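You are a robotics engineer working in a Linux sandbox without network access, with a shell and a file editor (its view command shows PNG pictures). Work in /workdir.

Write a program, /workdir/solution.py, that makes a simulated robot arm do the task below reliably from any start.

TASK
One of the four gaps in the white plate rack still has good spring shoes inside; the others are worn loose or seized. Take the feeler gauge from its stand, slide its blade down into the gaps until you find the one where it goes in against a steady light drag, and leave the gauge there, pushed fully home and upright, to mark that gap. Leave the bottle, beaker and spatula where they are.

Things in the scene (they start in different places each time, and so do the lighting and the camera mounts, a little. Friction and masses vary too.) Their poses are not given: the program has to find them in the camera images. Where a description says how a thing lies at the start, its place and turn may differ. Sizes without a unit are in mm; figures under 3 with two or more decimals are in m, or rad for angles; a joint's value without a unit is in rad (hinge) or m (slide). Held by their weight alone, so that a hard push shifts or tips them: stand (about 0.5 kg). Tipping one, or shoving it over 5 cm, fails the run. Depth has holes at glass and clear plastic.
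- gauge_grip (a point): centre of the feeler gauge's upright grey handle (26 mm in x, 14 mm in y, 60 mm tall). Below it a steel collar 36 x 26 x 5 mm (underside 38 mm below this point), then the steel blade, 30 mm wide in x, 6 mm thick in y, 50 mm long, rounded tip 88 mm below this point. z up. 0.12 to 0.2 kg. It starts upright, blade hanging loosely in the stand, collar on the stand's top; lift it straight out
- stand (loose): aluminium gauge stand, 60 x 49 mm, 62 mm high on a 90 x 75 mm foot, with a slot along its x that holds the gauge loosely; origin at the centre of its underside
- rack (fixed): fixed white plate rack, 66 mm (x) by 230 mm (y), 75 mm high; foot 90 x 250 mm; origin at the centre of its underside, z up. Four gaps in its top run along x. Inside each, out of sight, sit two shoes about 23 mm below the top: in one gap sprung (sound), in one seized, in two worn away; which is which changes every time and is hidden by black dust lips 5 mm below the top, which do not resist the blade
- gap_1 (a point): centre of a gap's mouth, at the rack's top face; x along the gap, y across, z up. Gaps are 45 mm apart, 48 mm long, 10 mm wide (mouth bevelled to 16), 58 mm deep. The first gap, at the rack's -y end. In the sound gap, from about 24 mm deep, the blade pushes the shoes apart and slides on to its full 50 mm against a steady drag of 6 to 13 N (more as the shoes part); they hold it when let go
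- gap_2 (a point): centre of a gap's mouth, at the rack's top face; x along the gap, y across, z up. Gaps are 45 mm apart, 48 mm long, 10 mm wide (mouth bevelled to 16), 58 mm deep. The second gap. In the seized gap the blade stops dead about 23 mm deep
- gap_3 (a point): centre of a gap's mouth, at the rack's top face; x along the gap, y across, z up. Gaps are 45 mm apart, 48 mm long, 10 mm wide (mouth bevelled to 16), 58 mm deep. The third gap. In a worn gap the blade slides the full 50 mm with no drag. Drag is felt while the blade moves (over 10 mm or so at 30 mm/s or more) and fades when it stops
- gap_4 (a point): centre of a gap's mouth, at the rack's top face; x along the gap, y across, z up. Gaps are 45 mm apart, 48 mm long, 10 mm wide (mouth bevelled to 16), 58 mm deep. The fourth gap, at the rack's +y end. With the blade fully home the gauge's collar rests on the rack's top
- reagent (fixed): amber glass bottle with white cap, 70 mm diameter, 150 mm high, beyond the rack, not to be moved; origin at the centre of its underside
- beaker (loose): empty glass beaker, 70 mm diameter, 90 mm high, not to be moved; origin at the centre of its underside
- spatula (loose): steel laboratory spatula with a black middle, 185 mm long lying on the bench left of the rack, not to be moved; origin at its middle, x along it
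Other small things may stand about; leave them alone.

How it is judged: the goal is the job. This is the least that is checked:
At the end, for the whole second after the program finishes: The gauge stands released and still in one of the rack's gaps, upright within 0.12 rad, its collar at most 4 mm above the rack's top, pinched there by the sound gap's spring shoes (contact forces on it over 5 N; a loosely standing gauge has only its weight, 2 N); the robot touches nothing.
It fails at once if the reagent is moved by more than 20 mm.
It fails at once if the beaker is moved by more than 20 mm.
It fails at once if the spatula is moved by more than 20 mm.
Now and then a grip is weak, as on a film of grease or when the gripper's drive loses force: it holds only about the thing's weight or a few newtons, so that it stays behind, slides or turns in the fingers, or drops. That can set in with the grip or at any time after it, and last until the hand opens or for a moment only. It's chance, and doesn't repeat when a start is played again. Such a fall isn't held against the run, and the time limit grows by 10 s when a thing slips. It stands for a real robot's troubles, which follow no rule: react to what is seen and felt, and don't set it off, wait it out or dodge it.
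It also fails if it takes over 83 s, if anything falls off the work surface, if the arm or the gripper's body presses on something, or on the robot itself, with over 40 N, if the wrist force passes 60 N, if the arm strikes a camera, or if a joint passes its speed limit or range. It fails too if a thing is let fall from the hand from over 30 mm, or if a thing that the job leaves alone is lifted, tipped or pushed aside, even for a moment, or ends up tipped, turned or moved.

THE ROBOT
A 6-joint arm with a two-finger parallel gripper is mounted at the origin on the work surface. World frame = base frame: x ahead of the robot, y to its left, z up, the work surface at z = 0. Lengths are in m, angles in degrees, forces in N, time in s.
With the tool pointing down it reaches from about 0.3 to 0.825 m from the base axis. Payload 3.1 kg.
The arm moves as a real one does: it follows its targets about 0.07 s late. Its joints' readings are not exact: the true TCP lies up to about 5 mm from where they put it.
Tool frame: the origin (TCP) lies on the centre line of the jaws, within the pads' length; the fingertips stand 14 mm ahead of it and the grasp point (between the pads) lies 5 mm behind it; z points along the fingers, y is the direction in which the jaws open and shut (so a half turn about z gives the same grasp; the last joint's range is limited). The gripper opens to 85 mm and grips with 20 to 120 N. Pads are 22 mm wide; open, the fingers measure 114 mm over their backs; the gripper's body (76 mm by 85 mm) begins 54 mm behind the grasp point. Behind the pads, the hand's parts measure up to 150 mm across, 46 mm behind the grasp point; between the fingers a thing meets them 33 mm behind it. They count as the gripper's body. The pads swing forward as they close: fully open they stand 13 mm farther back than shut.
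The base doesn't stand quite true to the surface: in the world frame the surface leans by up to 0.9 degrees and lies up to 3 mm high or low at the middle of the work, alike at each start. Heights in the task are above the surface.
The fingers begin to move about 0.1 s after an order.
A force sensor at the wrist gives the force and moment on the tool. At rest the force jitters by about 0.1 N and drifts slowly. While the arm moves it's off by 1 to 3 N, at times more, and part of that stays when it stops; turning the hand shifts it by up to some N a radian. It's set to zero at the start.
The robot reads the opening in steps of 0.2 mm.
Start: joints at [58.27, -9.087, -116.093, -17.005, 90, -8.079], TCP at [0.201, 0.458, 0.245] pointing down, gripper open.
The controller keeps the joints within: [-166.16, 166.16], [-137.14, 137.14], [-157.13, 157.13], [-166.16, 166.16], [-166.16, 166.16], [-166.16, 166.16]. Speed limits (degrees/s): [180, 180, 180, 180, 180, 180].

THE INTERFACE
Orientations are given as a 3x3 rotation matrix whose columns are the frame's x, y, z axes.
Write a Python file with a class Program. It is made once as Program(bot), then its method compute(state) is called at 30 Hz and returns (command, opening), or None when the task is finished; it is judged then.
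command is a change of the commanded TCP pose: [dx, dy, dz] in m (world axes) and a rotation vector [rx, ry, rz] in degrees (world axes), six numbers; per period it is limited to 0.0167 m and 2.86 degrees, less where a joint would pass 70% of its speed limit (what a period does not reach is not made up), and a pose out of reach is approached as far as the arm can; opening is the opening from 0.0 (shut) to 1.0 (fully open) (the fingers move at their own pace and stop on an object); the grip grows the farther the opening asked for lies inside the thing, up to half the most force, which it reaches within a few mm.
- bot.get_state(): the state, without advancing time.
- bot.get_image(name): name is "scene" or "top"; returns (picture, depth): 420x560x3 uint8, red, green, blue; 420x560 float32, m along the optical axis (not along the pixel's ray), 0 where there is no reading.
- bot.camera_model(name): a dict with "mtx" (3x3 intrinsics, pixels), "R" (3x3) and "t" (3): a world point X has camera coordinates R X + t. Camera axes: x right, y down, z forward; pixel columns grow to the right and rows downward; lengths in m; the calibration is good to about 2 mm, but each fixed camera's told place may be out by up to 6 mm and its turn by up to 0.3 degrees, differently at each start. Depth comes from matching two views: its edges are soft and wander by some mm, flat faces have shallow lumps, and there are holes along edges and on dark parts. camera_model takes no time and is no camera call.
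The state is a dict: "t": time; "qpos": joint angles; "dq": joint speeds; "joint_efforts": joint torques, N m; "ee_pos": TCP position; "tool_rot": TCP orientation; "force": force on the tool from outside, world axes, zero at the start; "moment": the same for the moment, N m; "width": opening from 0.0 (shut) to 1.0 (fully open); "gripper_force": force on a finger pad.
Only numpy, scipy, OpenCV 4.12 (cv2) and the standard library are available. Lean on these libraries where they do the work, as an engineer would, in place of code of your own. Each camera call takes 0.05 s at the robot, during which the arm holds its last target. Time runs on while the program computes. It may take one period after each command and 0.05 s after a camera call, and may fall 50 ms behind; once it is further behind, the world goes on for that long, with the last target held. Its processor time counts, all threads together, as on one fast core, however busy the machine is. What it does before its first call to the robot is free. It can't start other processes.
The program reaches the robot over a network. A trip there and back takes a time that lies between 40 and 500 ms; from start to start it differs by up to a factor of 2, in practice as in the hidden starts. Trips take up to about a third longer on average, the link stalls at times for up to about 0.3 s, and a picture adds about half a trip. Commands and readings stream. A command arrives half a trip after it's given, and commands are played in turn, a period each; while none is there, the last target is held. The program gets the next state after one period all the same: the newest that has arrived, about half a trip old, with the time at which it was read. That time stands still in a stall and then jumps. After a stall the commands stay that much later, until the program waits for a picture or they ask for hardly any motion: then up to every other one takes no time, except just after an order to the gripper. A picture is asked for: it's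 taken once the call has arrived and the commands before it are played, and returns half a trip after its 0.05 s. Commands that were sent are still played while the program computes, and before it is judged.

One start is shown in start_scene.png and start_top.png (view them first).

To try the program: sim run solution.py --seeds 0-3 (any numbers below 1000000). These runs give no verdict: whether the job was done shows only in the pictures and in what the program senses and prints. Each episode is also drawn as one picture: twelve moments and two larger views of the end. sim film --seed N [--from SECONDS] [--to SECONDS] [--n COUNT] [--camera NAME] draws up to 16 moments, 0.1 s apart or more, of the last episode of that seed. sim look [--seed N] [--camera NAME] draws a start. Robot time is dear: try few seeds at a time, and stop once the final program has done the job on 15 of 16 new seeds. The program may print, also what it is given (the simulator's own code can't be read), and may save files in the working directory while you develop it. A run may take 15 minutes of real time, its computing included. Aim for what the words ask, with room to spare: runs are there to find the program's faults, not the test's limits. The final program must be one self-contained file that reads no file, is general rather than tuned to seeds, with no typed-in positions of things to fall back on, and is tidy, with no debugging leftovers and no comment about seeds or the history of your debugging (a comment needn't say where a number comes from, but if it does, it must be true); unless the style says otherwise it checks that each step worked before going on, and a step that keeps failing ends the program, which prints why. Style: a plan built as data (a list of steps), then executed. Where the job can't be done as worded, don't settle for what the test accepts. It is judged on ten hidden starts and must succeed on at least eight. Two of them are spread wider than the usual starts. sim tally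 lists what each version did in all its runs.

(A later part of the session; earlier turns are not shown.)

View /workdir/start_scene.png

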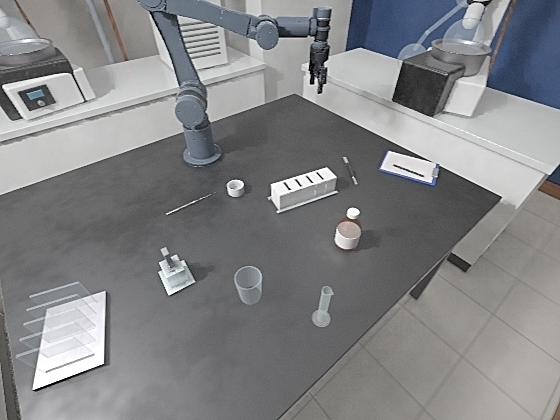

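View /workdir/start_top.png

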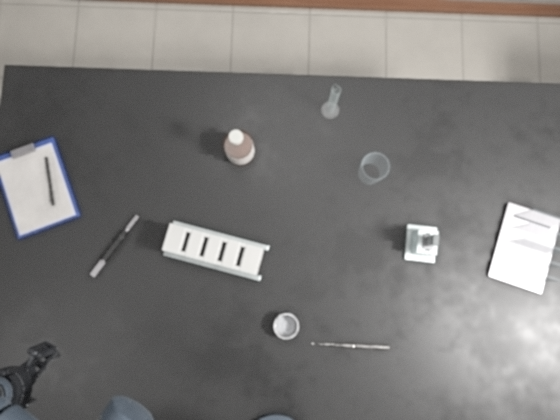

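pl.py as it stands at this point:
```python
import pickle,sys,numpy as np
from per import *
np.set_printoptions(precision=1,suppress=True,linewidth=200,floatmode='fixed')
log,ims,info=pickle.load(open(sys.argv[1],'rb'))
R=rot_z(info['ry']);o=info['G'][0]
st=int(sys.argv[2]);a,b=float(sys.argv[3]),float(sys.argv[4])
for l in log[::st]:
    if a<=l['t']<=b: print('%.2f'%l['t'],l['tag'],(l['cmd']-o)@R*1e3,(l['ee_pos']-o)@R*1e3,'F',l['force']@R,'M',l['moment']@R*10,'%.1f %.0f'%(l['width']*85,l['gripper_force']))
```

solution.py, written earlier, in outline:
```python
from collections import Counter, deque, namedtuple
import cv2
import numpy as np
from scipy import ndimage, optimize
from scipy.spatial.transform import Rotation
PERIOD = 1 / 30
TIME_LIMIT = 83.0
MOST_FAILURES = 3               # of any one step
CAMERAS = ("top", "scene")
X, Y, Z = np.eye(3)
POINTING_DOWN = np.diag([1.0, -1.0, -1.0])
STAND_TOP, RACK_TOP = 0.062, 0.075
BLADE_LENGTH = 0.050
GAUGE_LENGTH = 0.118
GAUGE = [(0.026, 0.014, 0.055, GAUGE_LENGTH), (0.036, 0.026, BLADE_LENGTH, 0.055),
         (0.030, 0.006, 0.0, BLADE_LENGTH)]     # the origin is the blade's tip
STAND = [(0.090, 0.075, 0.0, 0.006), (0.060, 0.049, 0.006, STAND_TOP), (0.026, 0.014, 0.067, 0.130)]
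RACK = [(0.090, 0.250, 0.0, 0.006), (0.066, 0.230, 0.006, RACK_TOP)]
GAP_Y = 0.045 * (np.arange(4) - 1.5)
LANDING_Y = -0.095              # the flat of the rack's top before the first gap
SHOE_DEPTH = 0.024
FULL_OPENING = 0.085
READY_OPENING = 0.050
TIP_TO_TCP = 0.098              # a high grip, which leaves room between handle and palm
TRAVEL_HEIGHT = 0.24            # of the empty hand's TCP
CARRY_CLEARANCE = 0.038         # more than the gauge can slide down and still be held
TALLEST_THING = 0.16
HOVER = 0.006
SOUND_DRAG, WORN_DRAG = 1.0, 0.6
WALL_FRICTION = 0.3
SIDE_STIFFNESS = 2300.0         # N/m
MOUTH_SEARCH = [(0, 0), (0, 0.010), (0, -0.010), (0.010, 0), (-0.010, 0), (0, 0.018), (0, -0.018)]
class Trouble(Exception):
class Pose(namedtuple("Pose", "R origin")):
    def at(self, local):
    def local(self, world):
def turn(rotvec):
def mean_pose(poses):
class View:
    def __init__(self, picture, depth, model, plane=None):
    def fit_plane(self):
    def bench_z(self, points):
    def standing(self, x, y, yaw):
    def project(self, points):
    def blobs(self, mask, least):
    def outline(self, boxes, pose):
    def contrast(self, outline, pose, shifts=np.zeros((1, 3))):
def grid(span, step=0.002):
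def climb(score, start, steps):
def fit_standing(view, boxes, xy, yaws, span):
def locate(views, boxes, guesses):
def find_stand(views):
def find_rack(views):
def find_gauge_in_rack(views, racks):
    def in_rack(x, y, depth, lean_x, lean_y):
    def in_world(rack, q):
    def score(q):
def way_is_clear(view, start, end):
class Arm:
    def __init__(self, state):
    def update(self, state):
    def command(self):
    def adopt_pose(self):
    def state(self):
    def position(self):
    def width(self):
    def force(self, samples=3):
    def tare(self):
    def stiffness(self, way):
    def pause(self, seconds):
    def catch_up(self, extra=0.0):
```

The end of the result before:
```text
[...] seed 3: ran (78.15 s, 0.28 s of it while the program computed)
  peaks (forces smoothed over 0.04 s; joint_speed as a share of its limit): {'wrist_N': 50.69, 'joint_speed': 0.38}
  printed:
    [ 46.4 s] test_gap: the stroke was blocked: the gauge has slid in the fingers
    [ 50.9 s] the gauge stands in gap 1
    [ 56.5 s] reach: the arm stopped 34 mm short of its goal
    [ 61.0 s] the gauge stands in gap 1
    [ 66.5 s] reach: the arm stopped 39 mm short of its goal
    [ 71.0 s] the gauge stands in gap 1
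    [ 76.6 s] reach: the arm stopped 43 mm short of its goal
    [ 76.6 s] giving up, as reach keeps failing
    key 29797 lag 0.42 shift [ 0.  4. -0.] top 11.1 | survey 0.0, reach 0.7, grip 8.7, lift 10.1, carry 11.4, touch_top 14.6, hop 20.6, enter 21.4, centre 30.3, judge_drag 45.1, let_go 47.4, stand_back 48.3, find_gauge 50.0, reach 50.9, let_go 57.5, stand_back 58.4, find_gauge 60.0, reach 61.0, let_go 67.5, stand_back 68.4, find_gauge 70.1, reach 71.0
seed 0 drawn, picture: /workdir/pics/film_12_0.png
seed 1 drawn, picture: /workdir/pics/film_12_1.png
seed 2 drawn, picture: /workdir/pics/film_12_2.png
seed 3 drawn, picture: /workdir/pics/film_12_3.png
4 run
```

```bash
cd /workdir; cat > pl.py <<'E'
import pickle,sys,numpy as np
np.set_printoptions(precision=1,suppress=True,linewidth=200,floatmode='fixed')
log,ims=pickle.load(open(f'data/run_{sys.argv[1]}.pkl','rb'))
R,o=[l['rack'] for l in log if l['rack']][0]
st=int(sys.argv[2]);a,b=float(sys.argv[3]),float(sys.argv[4])
for l in log[::st]:
    z=np.array([0,0,l['top'] or 0])
    if a<=l['t']<=b: print('%.2f'%l['t'],l['tag'][:6],((l['cmd']-o)@R-z)*1e3,((l['ee_pos']-o)@R-z)*1e3,'F',(l['force']-l['zero'])@R,'%.1f %.0f'%(l['width']*85,l['gripper_force']))
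E
python3 pl.py 29797 2 0 1.3;python3 pl.py 29797 15 5 35; python3 pl.py 29797 10 50 58
```

View /workdir/pics/film_12_3.png

```text
0.00 survey [-256.6  449.9  248.0] [-256.6  449.9  248.0] F [0.0 0.0 0.0] 85.1 0
0.00 survey [-256.6  449.9  248.0] [-256.6  449.9  248.0] F [0.0 0.0 0.0] 85.1 0
1.01 reach [-256.2  449.0  248.0] [-256.5  449.9  248.1] F [-0.1 -0.0 -0.1] 85.1 0
1.05 reach [-255.2  446.4  247.9] [-256.6  450.0  248.1] F [-0.1  0.0 -0.0] 85.1 0
1.14 reach [-253.6  442.0  247.6] [-256.6  449.9  248.1] F [-0.1 -0.1 -0.1] 85.1 0
1.21 reach [-251.3  435.9  247.2] [-256.6  449.9  248.1] F [-0.2 -0.1  0.1] 85.1 0
1.30 reach [-248.3  428.0  246.7] [-256.6  449.9  248.1] F [-0.2 -0.0 -0.1] 85.1 0
5.40 reach [  61.6 -393.2  152.0] [  63.0 -390.2  157.6] F [ 0.1 -0.4 -0.1] 49.9 0
5.87 reach [  61.6 -393.2  152.0] [  63.2 -389.8  157.4] F [ 0.3 -0.5 -0.2] 49.9 0
6.39 reach [  61.6 -393.2  149.9] [  63.1 -389.8  157.3] F [ 0.0  0.0 -0.0] 49.9 0
6.88 reach [  61.5 -392.7  112.1] [  63.2 -389.8  150.4] F [-0.5  0.1 -0.1] 49.9 0
7.32 reach [  61.5 -392.6  110.0] [  62.8 -389.0  115.8] F [-0.6 -0.0 -0.5] 49.9 0
7.88 reach [  61.5 -392.6  110.0] [  63.1 -389.2  115.2] F [-0.1 -0.1  0.2] 49.9 0
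8.37 reach [  61.5 -392.6  110.0] [  63.0 -389.2  115.1] F [-0.3 -0.2 -0.0] 49.9 0
8.88 grip [  61.5 -392.6  110.0] [  63.0 -389.2  115.1] F [-0.3 -0.1 -0.2] 49.9 0
9.33 grip [  61.5 -392.6  110.0] [  63.0 -389.2  115.1] F [-0.3  0.0 -0.1] 23.4 0
9.90 grip [  61.5 -392.6  110.0] [  63.1 -389.2  115.2] F [-0.2 -0.1  0.9] 12.7 59
10.40 lift [  61.5 -392.6  130.1] [  63.1 -389.2  115.2] F [-0.3 -0.0  0.7] 12.7 59
10.90 lift [  61.5 -392.6  194.5] [  61.3 -389.4  148.5] F [-0.6 -0.1 -2.0] 12.7 59
11.38 carry [  61.2 -391.2  211.0] [  62.3 -389.4  207.9] F [ 0.0  0.3 -1.1] 12.7 59
11.88 carry [  43.0 -303.1  211.0] [  61.5 -381.5  219.1] F [ 1.7 -0.7 -1.0] 12.7 59
12.40 carry [  13.0 -158.0  211.0] [  38.5 -264.8  219.2] F [ 0.3  0.3 -0.7] 12.7 59
12.90 carry [ -0.0 -95.0 211.0] [  12.9 -126.2  220.6] F [ 1.2  0.8 -2.0] 12.7 59
13.37 carry [ -0.0 -95.0 211.0] [  2.8 -89.0 218.3] F [-0.0 -0.2 -1.5] 12.7 59
13.90 carry [ -0.0 -95.0 211.0] [  1.6 -91.5 217.3] F [-0.2  0.0 -1.7] 12.7 59
14.38 carry [ -0.0 -95.0 211.0] [  1.4 -91.6 216.4] F [-0.1  0.1 -1.6] 12.7 59
14.87 touch_ [  0.0 -95.0  35.1] [  1.4 -91.6  43.2] F [-0.4 -0.1  0.1] 12.7 59
15.34 touch_ [  0.0 -95.0  31.6] [  1.1 -91.4  39.9] F [-0.2 -0.1  0.1] 12.7 59
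15.88 touch_ [  0.0 -95.0  28.1] [  1.5 -91.7  36.2] F [-0.0 -0.3 -0.0] 12.7 59
16.37 touch_ [ -0.0 -95.0  23.9] [  1.4 -91.6  31.3] F [-0.4 -0.4  0.2] 12.7 59
16.89 touch_ [  0.0 -95.0  18.8] [  1.2 -92.3  27.1] F [-0.4  0.1 -0.3] 12.7 59
17.40 touch_ [  0.0 -95.0  15.7] [  1.2 -92.3  23.9] F [-0.3  0.1 -0.1] 12.7 59
17.88 touch_ [  0.0 -95.0  12.1] [  1.5 -92.3  20.2] F [-0.2 -0.1  0.1] 12.7 59
18.38 touch_ [  0.0 -95.0   8.1] [  1.4 -91.8  15.7] F [-0.2 -0.2  0.4] 12.7 59
18.90 touch_ [  0.0 -95.0   6.0] [  1.3 -91.5  11.2] F [-0.1 -0.1 -0.2] 12.7 59
19.40 touch_ [  0.0 -95.0   6.0] [  1.6 -91.6  11.5] F [-0.1 -0.4  0.1] 12.7 59
19.89 touch_ [  0.0 -95.0   6.0] [  1.5 -91.6  11.2] F [-0.1 -0.2  0.1] 12.7 59
20.40 touch_ [  0.0 -95.0   6.0] [ -0.2 -91.0  -1.3] F [-0.8 -0.3 -0.8] 12.7 59
20.84 hop [ -0.0 -80.6   6.0] [  1.0 -91.7  10.3] F [-0.1 -0.3  0.1] 12.7 59
21.39 hop [ -0.0 -67.5   6.0] [  2.5 -72.5  12.8] F [-0.7  0.1  0.4] 12.7 59
21.88 enter [ -0.0 -67.5   5.3] [  1.7 -62.9  11.3] F [ 0.3 -0.2  0.1] 12.7 59
22.40 enter [ -0.0 -67.5   4.3] [  0.9 -63.1  10.3] F [-0.3 -0.0 -0.0] 12.7 59
22.90 enter [  0.0 -67.5   4.0] [  1.3 -64.1  10.0] F [ 0.0 -0.1  0.0] 12.7 59
23.39 enter [ -0.0 -67.5   2.8] [  1.3 -64.2   8.8] F [ 0.3 -0.3 -0.0] 12.7 59
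23.87 enter [ -0.0 -67.5   1.8] [  1.4 -64.2   7.9] F [ 0.0 -0.1  0.3] 12.7 59
24.39 enter [ -0.0 -67.5   0.8] [  1.3 -64.2   6.9] F [-0.0  0.1 -0.1] 12.7 59
24.89 enter [  0.0 -67.5  -0.3] [  1.5 -64.3   5.6] F [-0.1 -0.2  0.1] 12.7 59
25.39 enter [  0.0 -67.5  -1.9] [  1.3 -64.2   4.1] F [ 0.1 -0.2  0.0] 12.7 59
25.90 enter [  0.0 -67.5  -2.8] [  1.3 -64.2   3.2] F [ 0.0 -0.3  0.1] 12.7 59
26.40 enter [  0.0 -67.5  -3.7] [  1.4 -64.1   2.3] F [ 0.1 -0.1  0.1] 12.7 59
26.84 enter [  0.0 -67.5  -4.7] [  1.5 -64.2   1.4] F [-0.2 -0.2  0.1] 12.7 59
27.33 enter [ -0.0 -67.5  -6.2] [  1.4 -64.2  -0.3] F [-0.1 -0.3 -0.4] 12.7 59
27.88 enter [  0.0 -67.5  -7.4] [  1.4 -64.2  -1.3] F [-0.0 -0.4 -0.0] 12.7 59
28.37 enter [  0.0 -67.5  -8.2] [  1.4 -64.2  -2.2] F [-0.1 -0.4  0.0] 12.7 59
28.88 enter [ -0.0 -67.5  -9.0] [  1.4 -64.2  -3.0] F [ 0.2 -0.1 -0.0] 12.7 59
29.40 enter [  0.0 -67.5 -10.0] [  1.6 -64.3  -4.2] F [0.1 0.0 0.7] 12.7 59
29.88 enter [  0.0 -67.5 -10.0] [  1.4 -64.2  -4.8] F [ 0.3 -0.2  0.2] 12.7 59
30.40 centre [  0.0 -67.5 -12.0] [  1.4 -64.2  -4.8] F [ 0.2 -0.2  0.3] 12.7 59
30.88 centre [  0.0 -62.1 -14.0] [  1.2 -64.1  -9.1] F [ 0.2 -0.3  0.1] 12.7 59
31.40 centre [  0.0 -57.8 -14.0] [  1.0 -59.6  -9.7] F [-0.1 -5.2  1.3] 12.7 59
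31.85 centre [ -0.0 -64.3 -14.0] [  1.4 -58.6  -8.6] F [-0.9 -6.1  5.2] 12.7 60
32.36 centre [ -0.0 -66.2 -14.0] [  1.2 -60.6  -9.0] F [-0.1 -2.7  2.2] 12.7 59
32.90 centre [ -0.0 -68.2 -14.0] [  0.7 -62.6  -9.7] F [ 0.1 -0.3 -0.2] 12.7 59
33.37 centre [ -0.0 -70.9 -14.0] [  1.4 -65.2  -8.9] F [ 0.2 -0.4  0.1] 12.7 59
33.89 centre [ -0.0 -72.4 -14.0] [  1.7 -66.8  -8.8] F [-0.2  0.3 -0.1] 12.7 59
34.38 centre [  0.0 -72.6 -14.0] [  1.8 -66.5  -8.8] F [0.1 1.3 0.5] 12.7 59
34.83 centre [  0.0 -63.5 -14.5] [  1.7 -67.8  -8.7] F [0.3 5.4 2.5] 12.7 59
51.10 reach [-83.2 202.9  55.8] [-91.1 236.5  65.3] F [-0.0 -0.2  1.8] 49.9 0
51.51 reach [-47.3  84.3  38.3] [-80.6 209.9  63.4] F [0.3 0.8 0.2] 49.9 0
51.83 reach [-11.4 -34.4  20.8] [-49.3 106.5  51.0] F [-0.2 -1.2  4.1] 49.9 0
52.14 reach [ -2.3 -64.4  13.7] [-17.6 -16.3  28.4] F [ 0.1 -0.9  1.7] 49.9 0
52.50 reach [ -2.3 -64.1  -1.6] [ -1.7 -65.1  20.9] F [-0.1  0.2  1.7] 49.9 0
52.83 reach [ -2.3 -64.1  -1.6] [ -0.4 -62.4   5.0] F [0.2 0.1 1.2] 49.9 0
53.17 reach [ -2.3 -64.1  -1.6] [ -0.7 -60.9   3.9] F [-0.2 -0.3  1.9] 49.9 0
53.47 reach [ -2.3 -64.1  -1.6] [ -0.8 -60.7   3.7] F [ 0.0 -0.2  1.8] 49.9 0
53.83 reach [ -2.3 -64.1  -1.6] [ -0.9 -60.7   3.6] F [ 0.1 -0.2  1.6] 49.9 0
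54.16 reach [ -2.3 -64.1  -2.5] [ -0.9 -60.7   3.6] F [ 0.1 -0.1 -0.0] 49.9 0
54.50 reach [ -2.4 -63.7 -27.3] [ -0.9 -60.7   3.5] F [-0.2 -0.1  0.8] 49.9 0
54.82 reach [ -2.5 -63.5 -43.6] [  0.8 -58.6 -13.4] F [-1.2 -0.5  8.8] 49.9 4
55.17 reach [ -2.5 -63.5 -43.6] [ 14.3 -56.2 -14.8] F [-1.7  5.0 41.5] 50.1 20
55.47 reach [ -2.5 -63.5 -43.6] [ 14.6 -56.2 -14.8] F [-1.9  4.5 40.4] 50.1 20
55.78 reach [ -2.5 -63.5 -43.6] [ 14.6 -56.1 -14.8] F [-2.1  4.6 40.6] 50.1 20
56.15 reach [ -2.5 -63.5 -43.6] [ 14.6 -56.1 -14.8] F [-2.0  4.4 40.5] 50.1 20
56.47 reach [ -2.5 -63.5 -43.6] [ 14.6 -56.2 -14.8] F [-2.0  4.5 40.4] 50.1 20
56.78 reach [ -2.5 -63.5 -43.6] [ 14.6 -56.2 -14.8] F [-2.1  4.5 40.4] 50.1 20
57.17 reach [  1.8 -61.7 -36.4] [ 14.6 -56.1 -14.8] F [-2.0  4.5 40.5] 50.1 20
57.49 let_go [ 14.6 -56.1 -14.8] [ 14.7 -55.6 -14.8] F [-1.7 -0.1 33.4] 50.1 16
57.84 let_go [ 14.6 -56.1 -14.8] [ 13.9 -50.3 -14.2] F [-0.1  0.3 -0.7] 49.9 0
```

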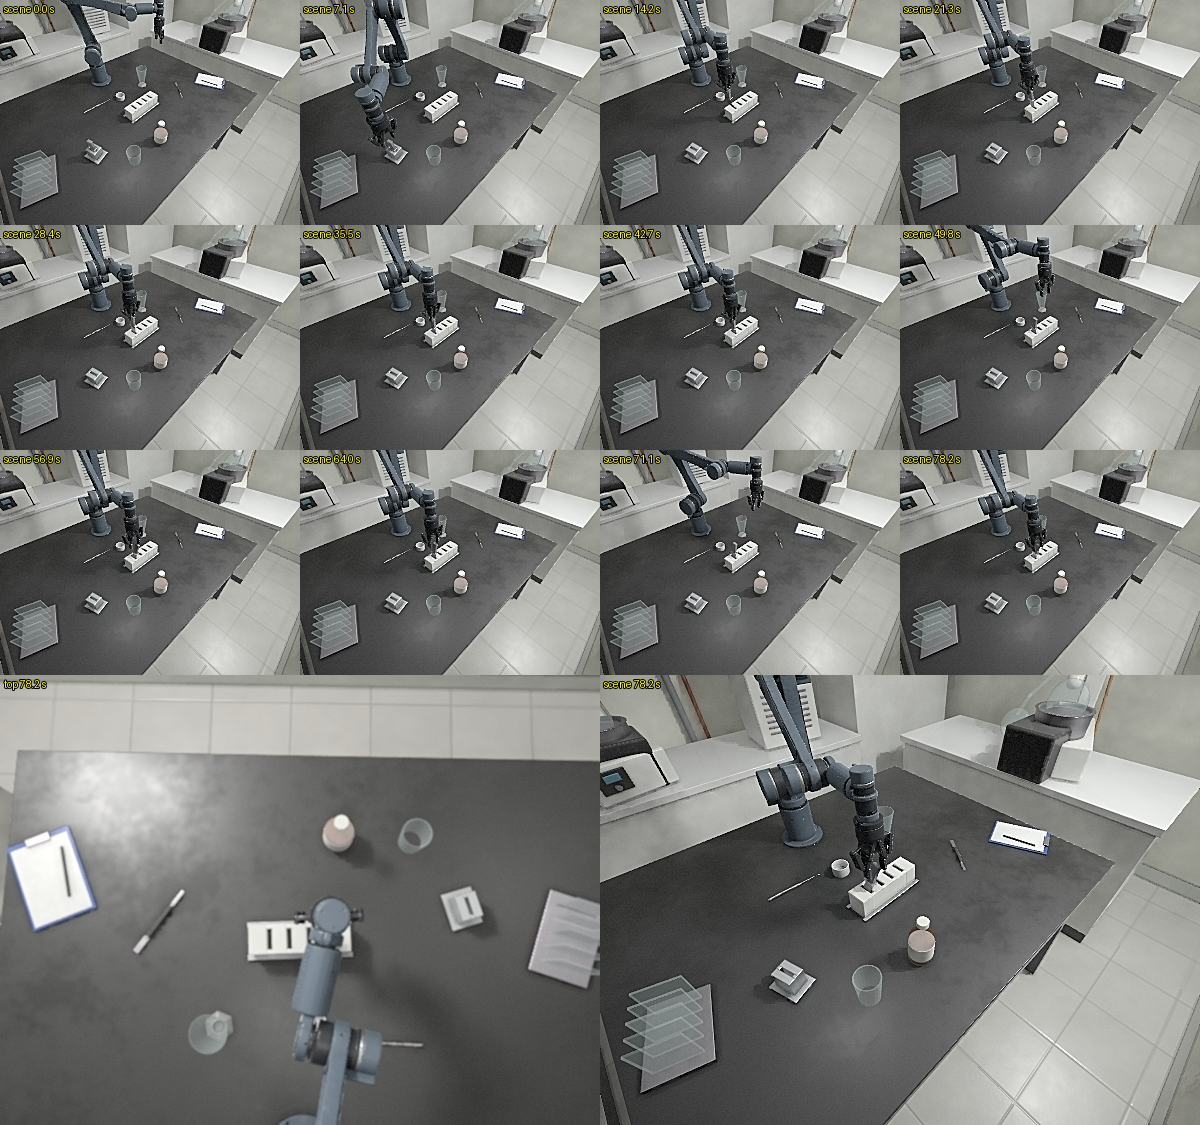

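```bash
cd /workdir; ls data; cat > t4.py <<'E'
import pickle,sys,time
from solution import *
np.set_printoptions(precision=1,suppress=True,linewidth=200)
cols=[]
for k in sys.argv[1:]:
    log,ims=pickle.load(open(f'data/run_{k}.pkl','rb'))
    V0=[View(*i[2:]) for i in ims[:2]];racks=find_rack(V0)
    for j in range(2,min(len(ims),6),2):
        V=[View(*i[2:],v.plane) for i,v in zip(ims[j:j+2],V0)]
        t=time.time();f=find_gauge_in_rack(V,racks)
        if not f: print(k,None);continue
        g,p=f;print(k,ims[j][1],g,p.origin*1e3,Rotation.from_matrix(p.R).as_rotvec(degrees=True),time.time()-t)
        col=[]
        for v,r,i in zip(V,racks,ims[j:j+2]):
            w=Pose(r.R@p.R,r.at(p.origin));u,vv=v.project(w.at(.08*Z)).astype(int)
            im=cv2.resize(i[2][vv-25:vv+25,u-25:u+25,::-1],None,fx=5,fy=5,interpolation=cv2.INTER_CUBIC)
            for q in v.project(w.at(v.outline(GAUGE[:2],w)[0])): cv2.circle(im,tuple(((q-[u-25,vv-25]+.5)*5).astype(int)),1,(0,0,255),-1)
            cc=cv2.applyColorMap(np.clip((v.height-.05)/.13*255,0,255).astype('u1'),cv2.COLORMAP_TURBO);cc[v.holes]=0
            col+=[im,cv2.resize(cc[vv-25:vv+25,u-25:u+25],None,fx=5,fy=5,interpolation=0)]
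        cols.append(np.vstack(col))
cv2.imwrite('pics/z.png',np.hstack(cols))
E
python3 t4.py 29797 165274 189859
```

View /workdir/pics/z.png

```text
cap_15340.pkl
cap_165274.pkl
cap_189859.pkl
cap_29104.pkl
cap_29797.pkl
cap_60880.pkl
exp_165274.pkl
exp_60880.pkl
run_165274.pkl
run_189859.pkl
run_29797.pkl
run_60880.pkl
29797 find_gauge 0 [ -2.5 -68.8  42.5] [-7.3 -5.   0. ] 0.056679725646972656
29797 find_gauge 0 [  9.7 -64.7  36. ] [5.1 5.8 0. ] 0.05194687843322754
165274 find_gauge 0 [  1.6 -69.5  19.7] [-1.6  2.4  0. ] 0.05335235595703125
189859 find_gauge 0 [  3.1 -68.5  20.2] [-0.8 -0.9  0. ] 0.05746293067932129
```

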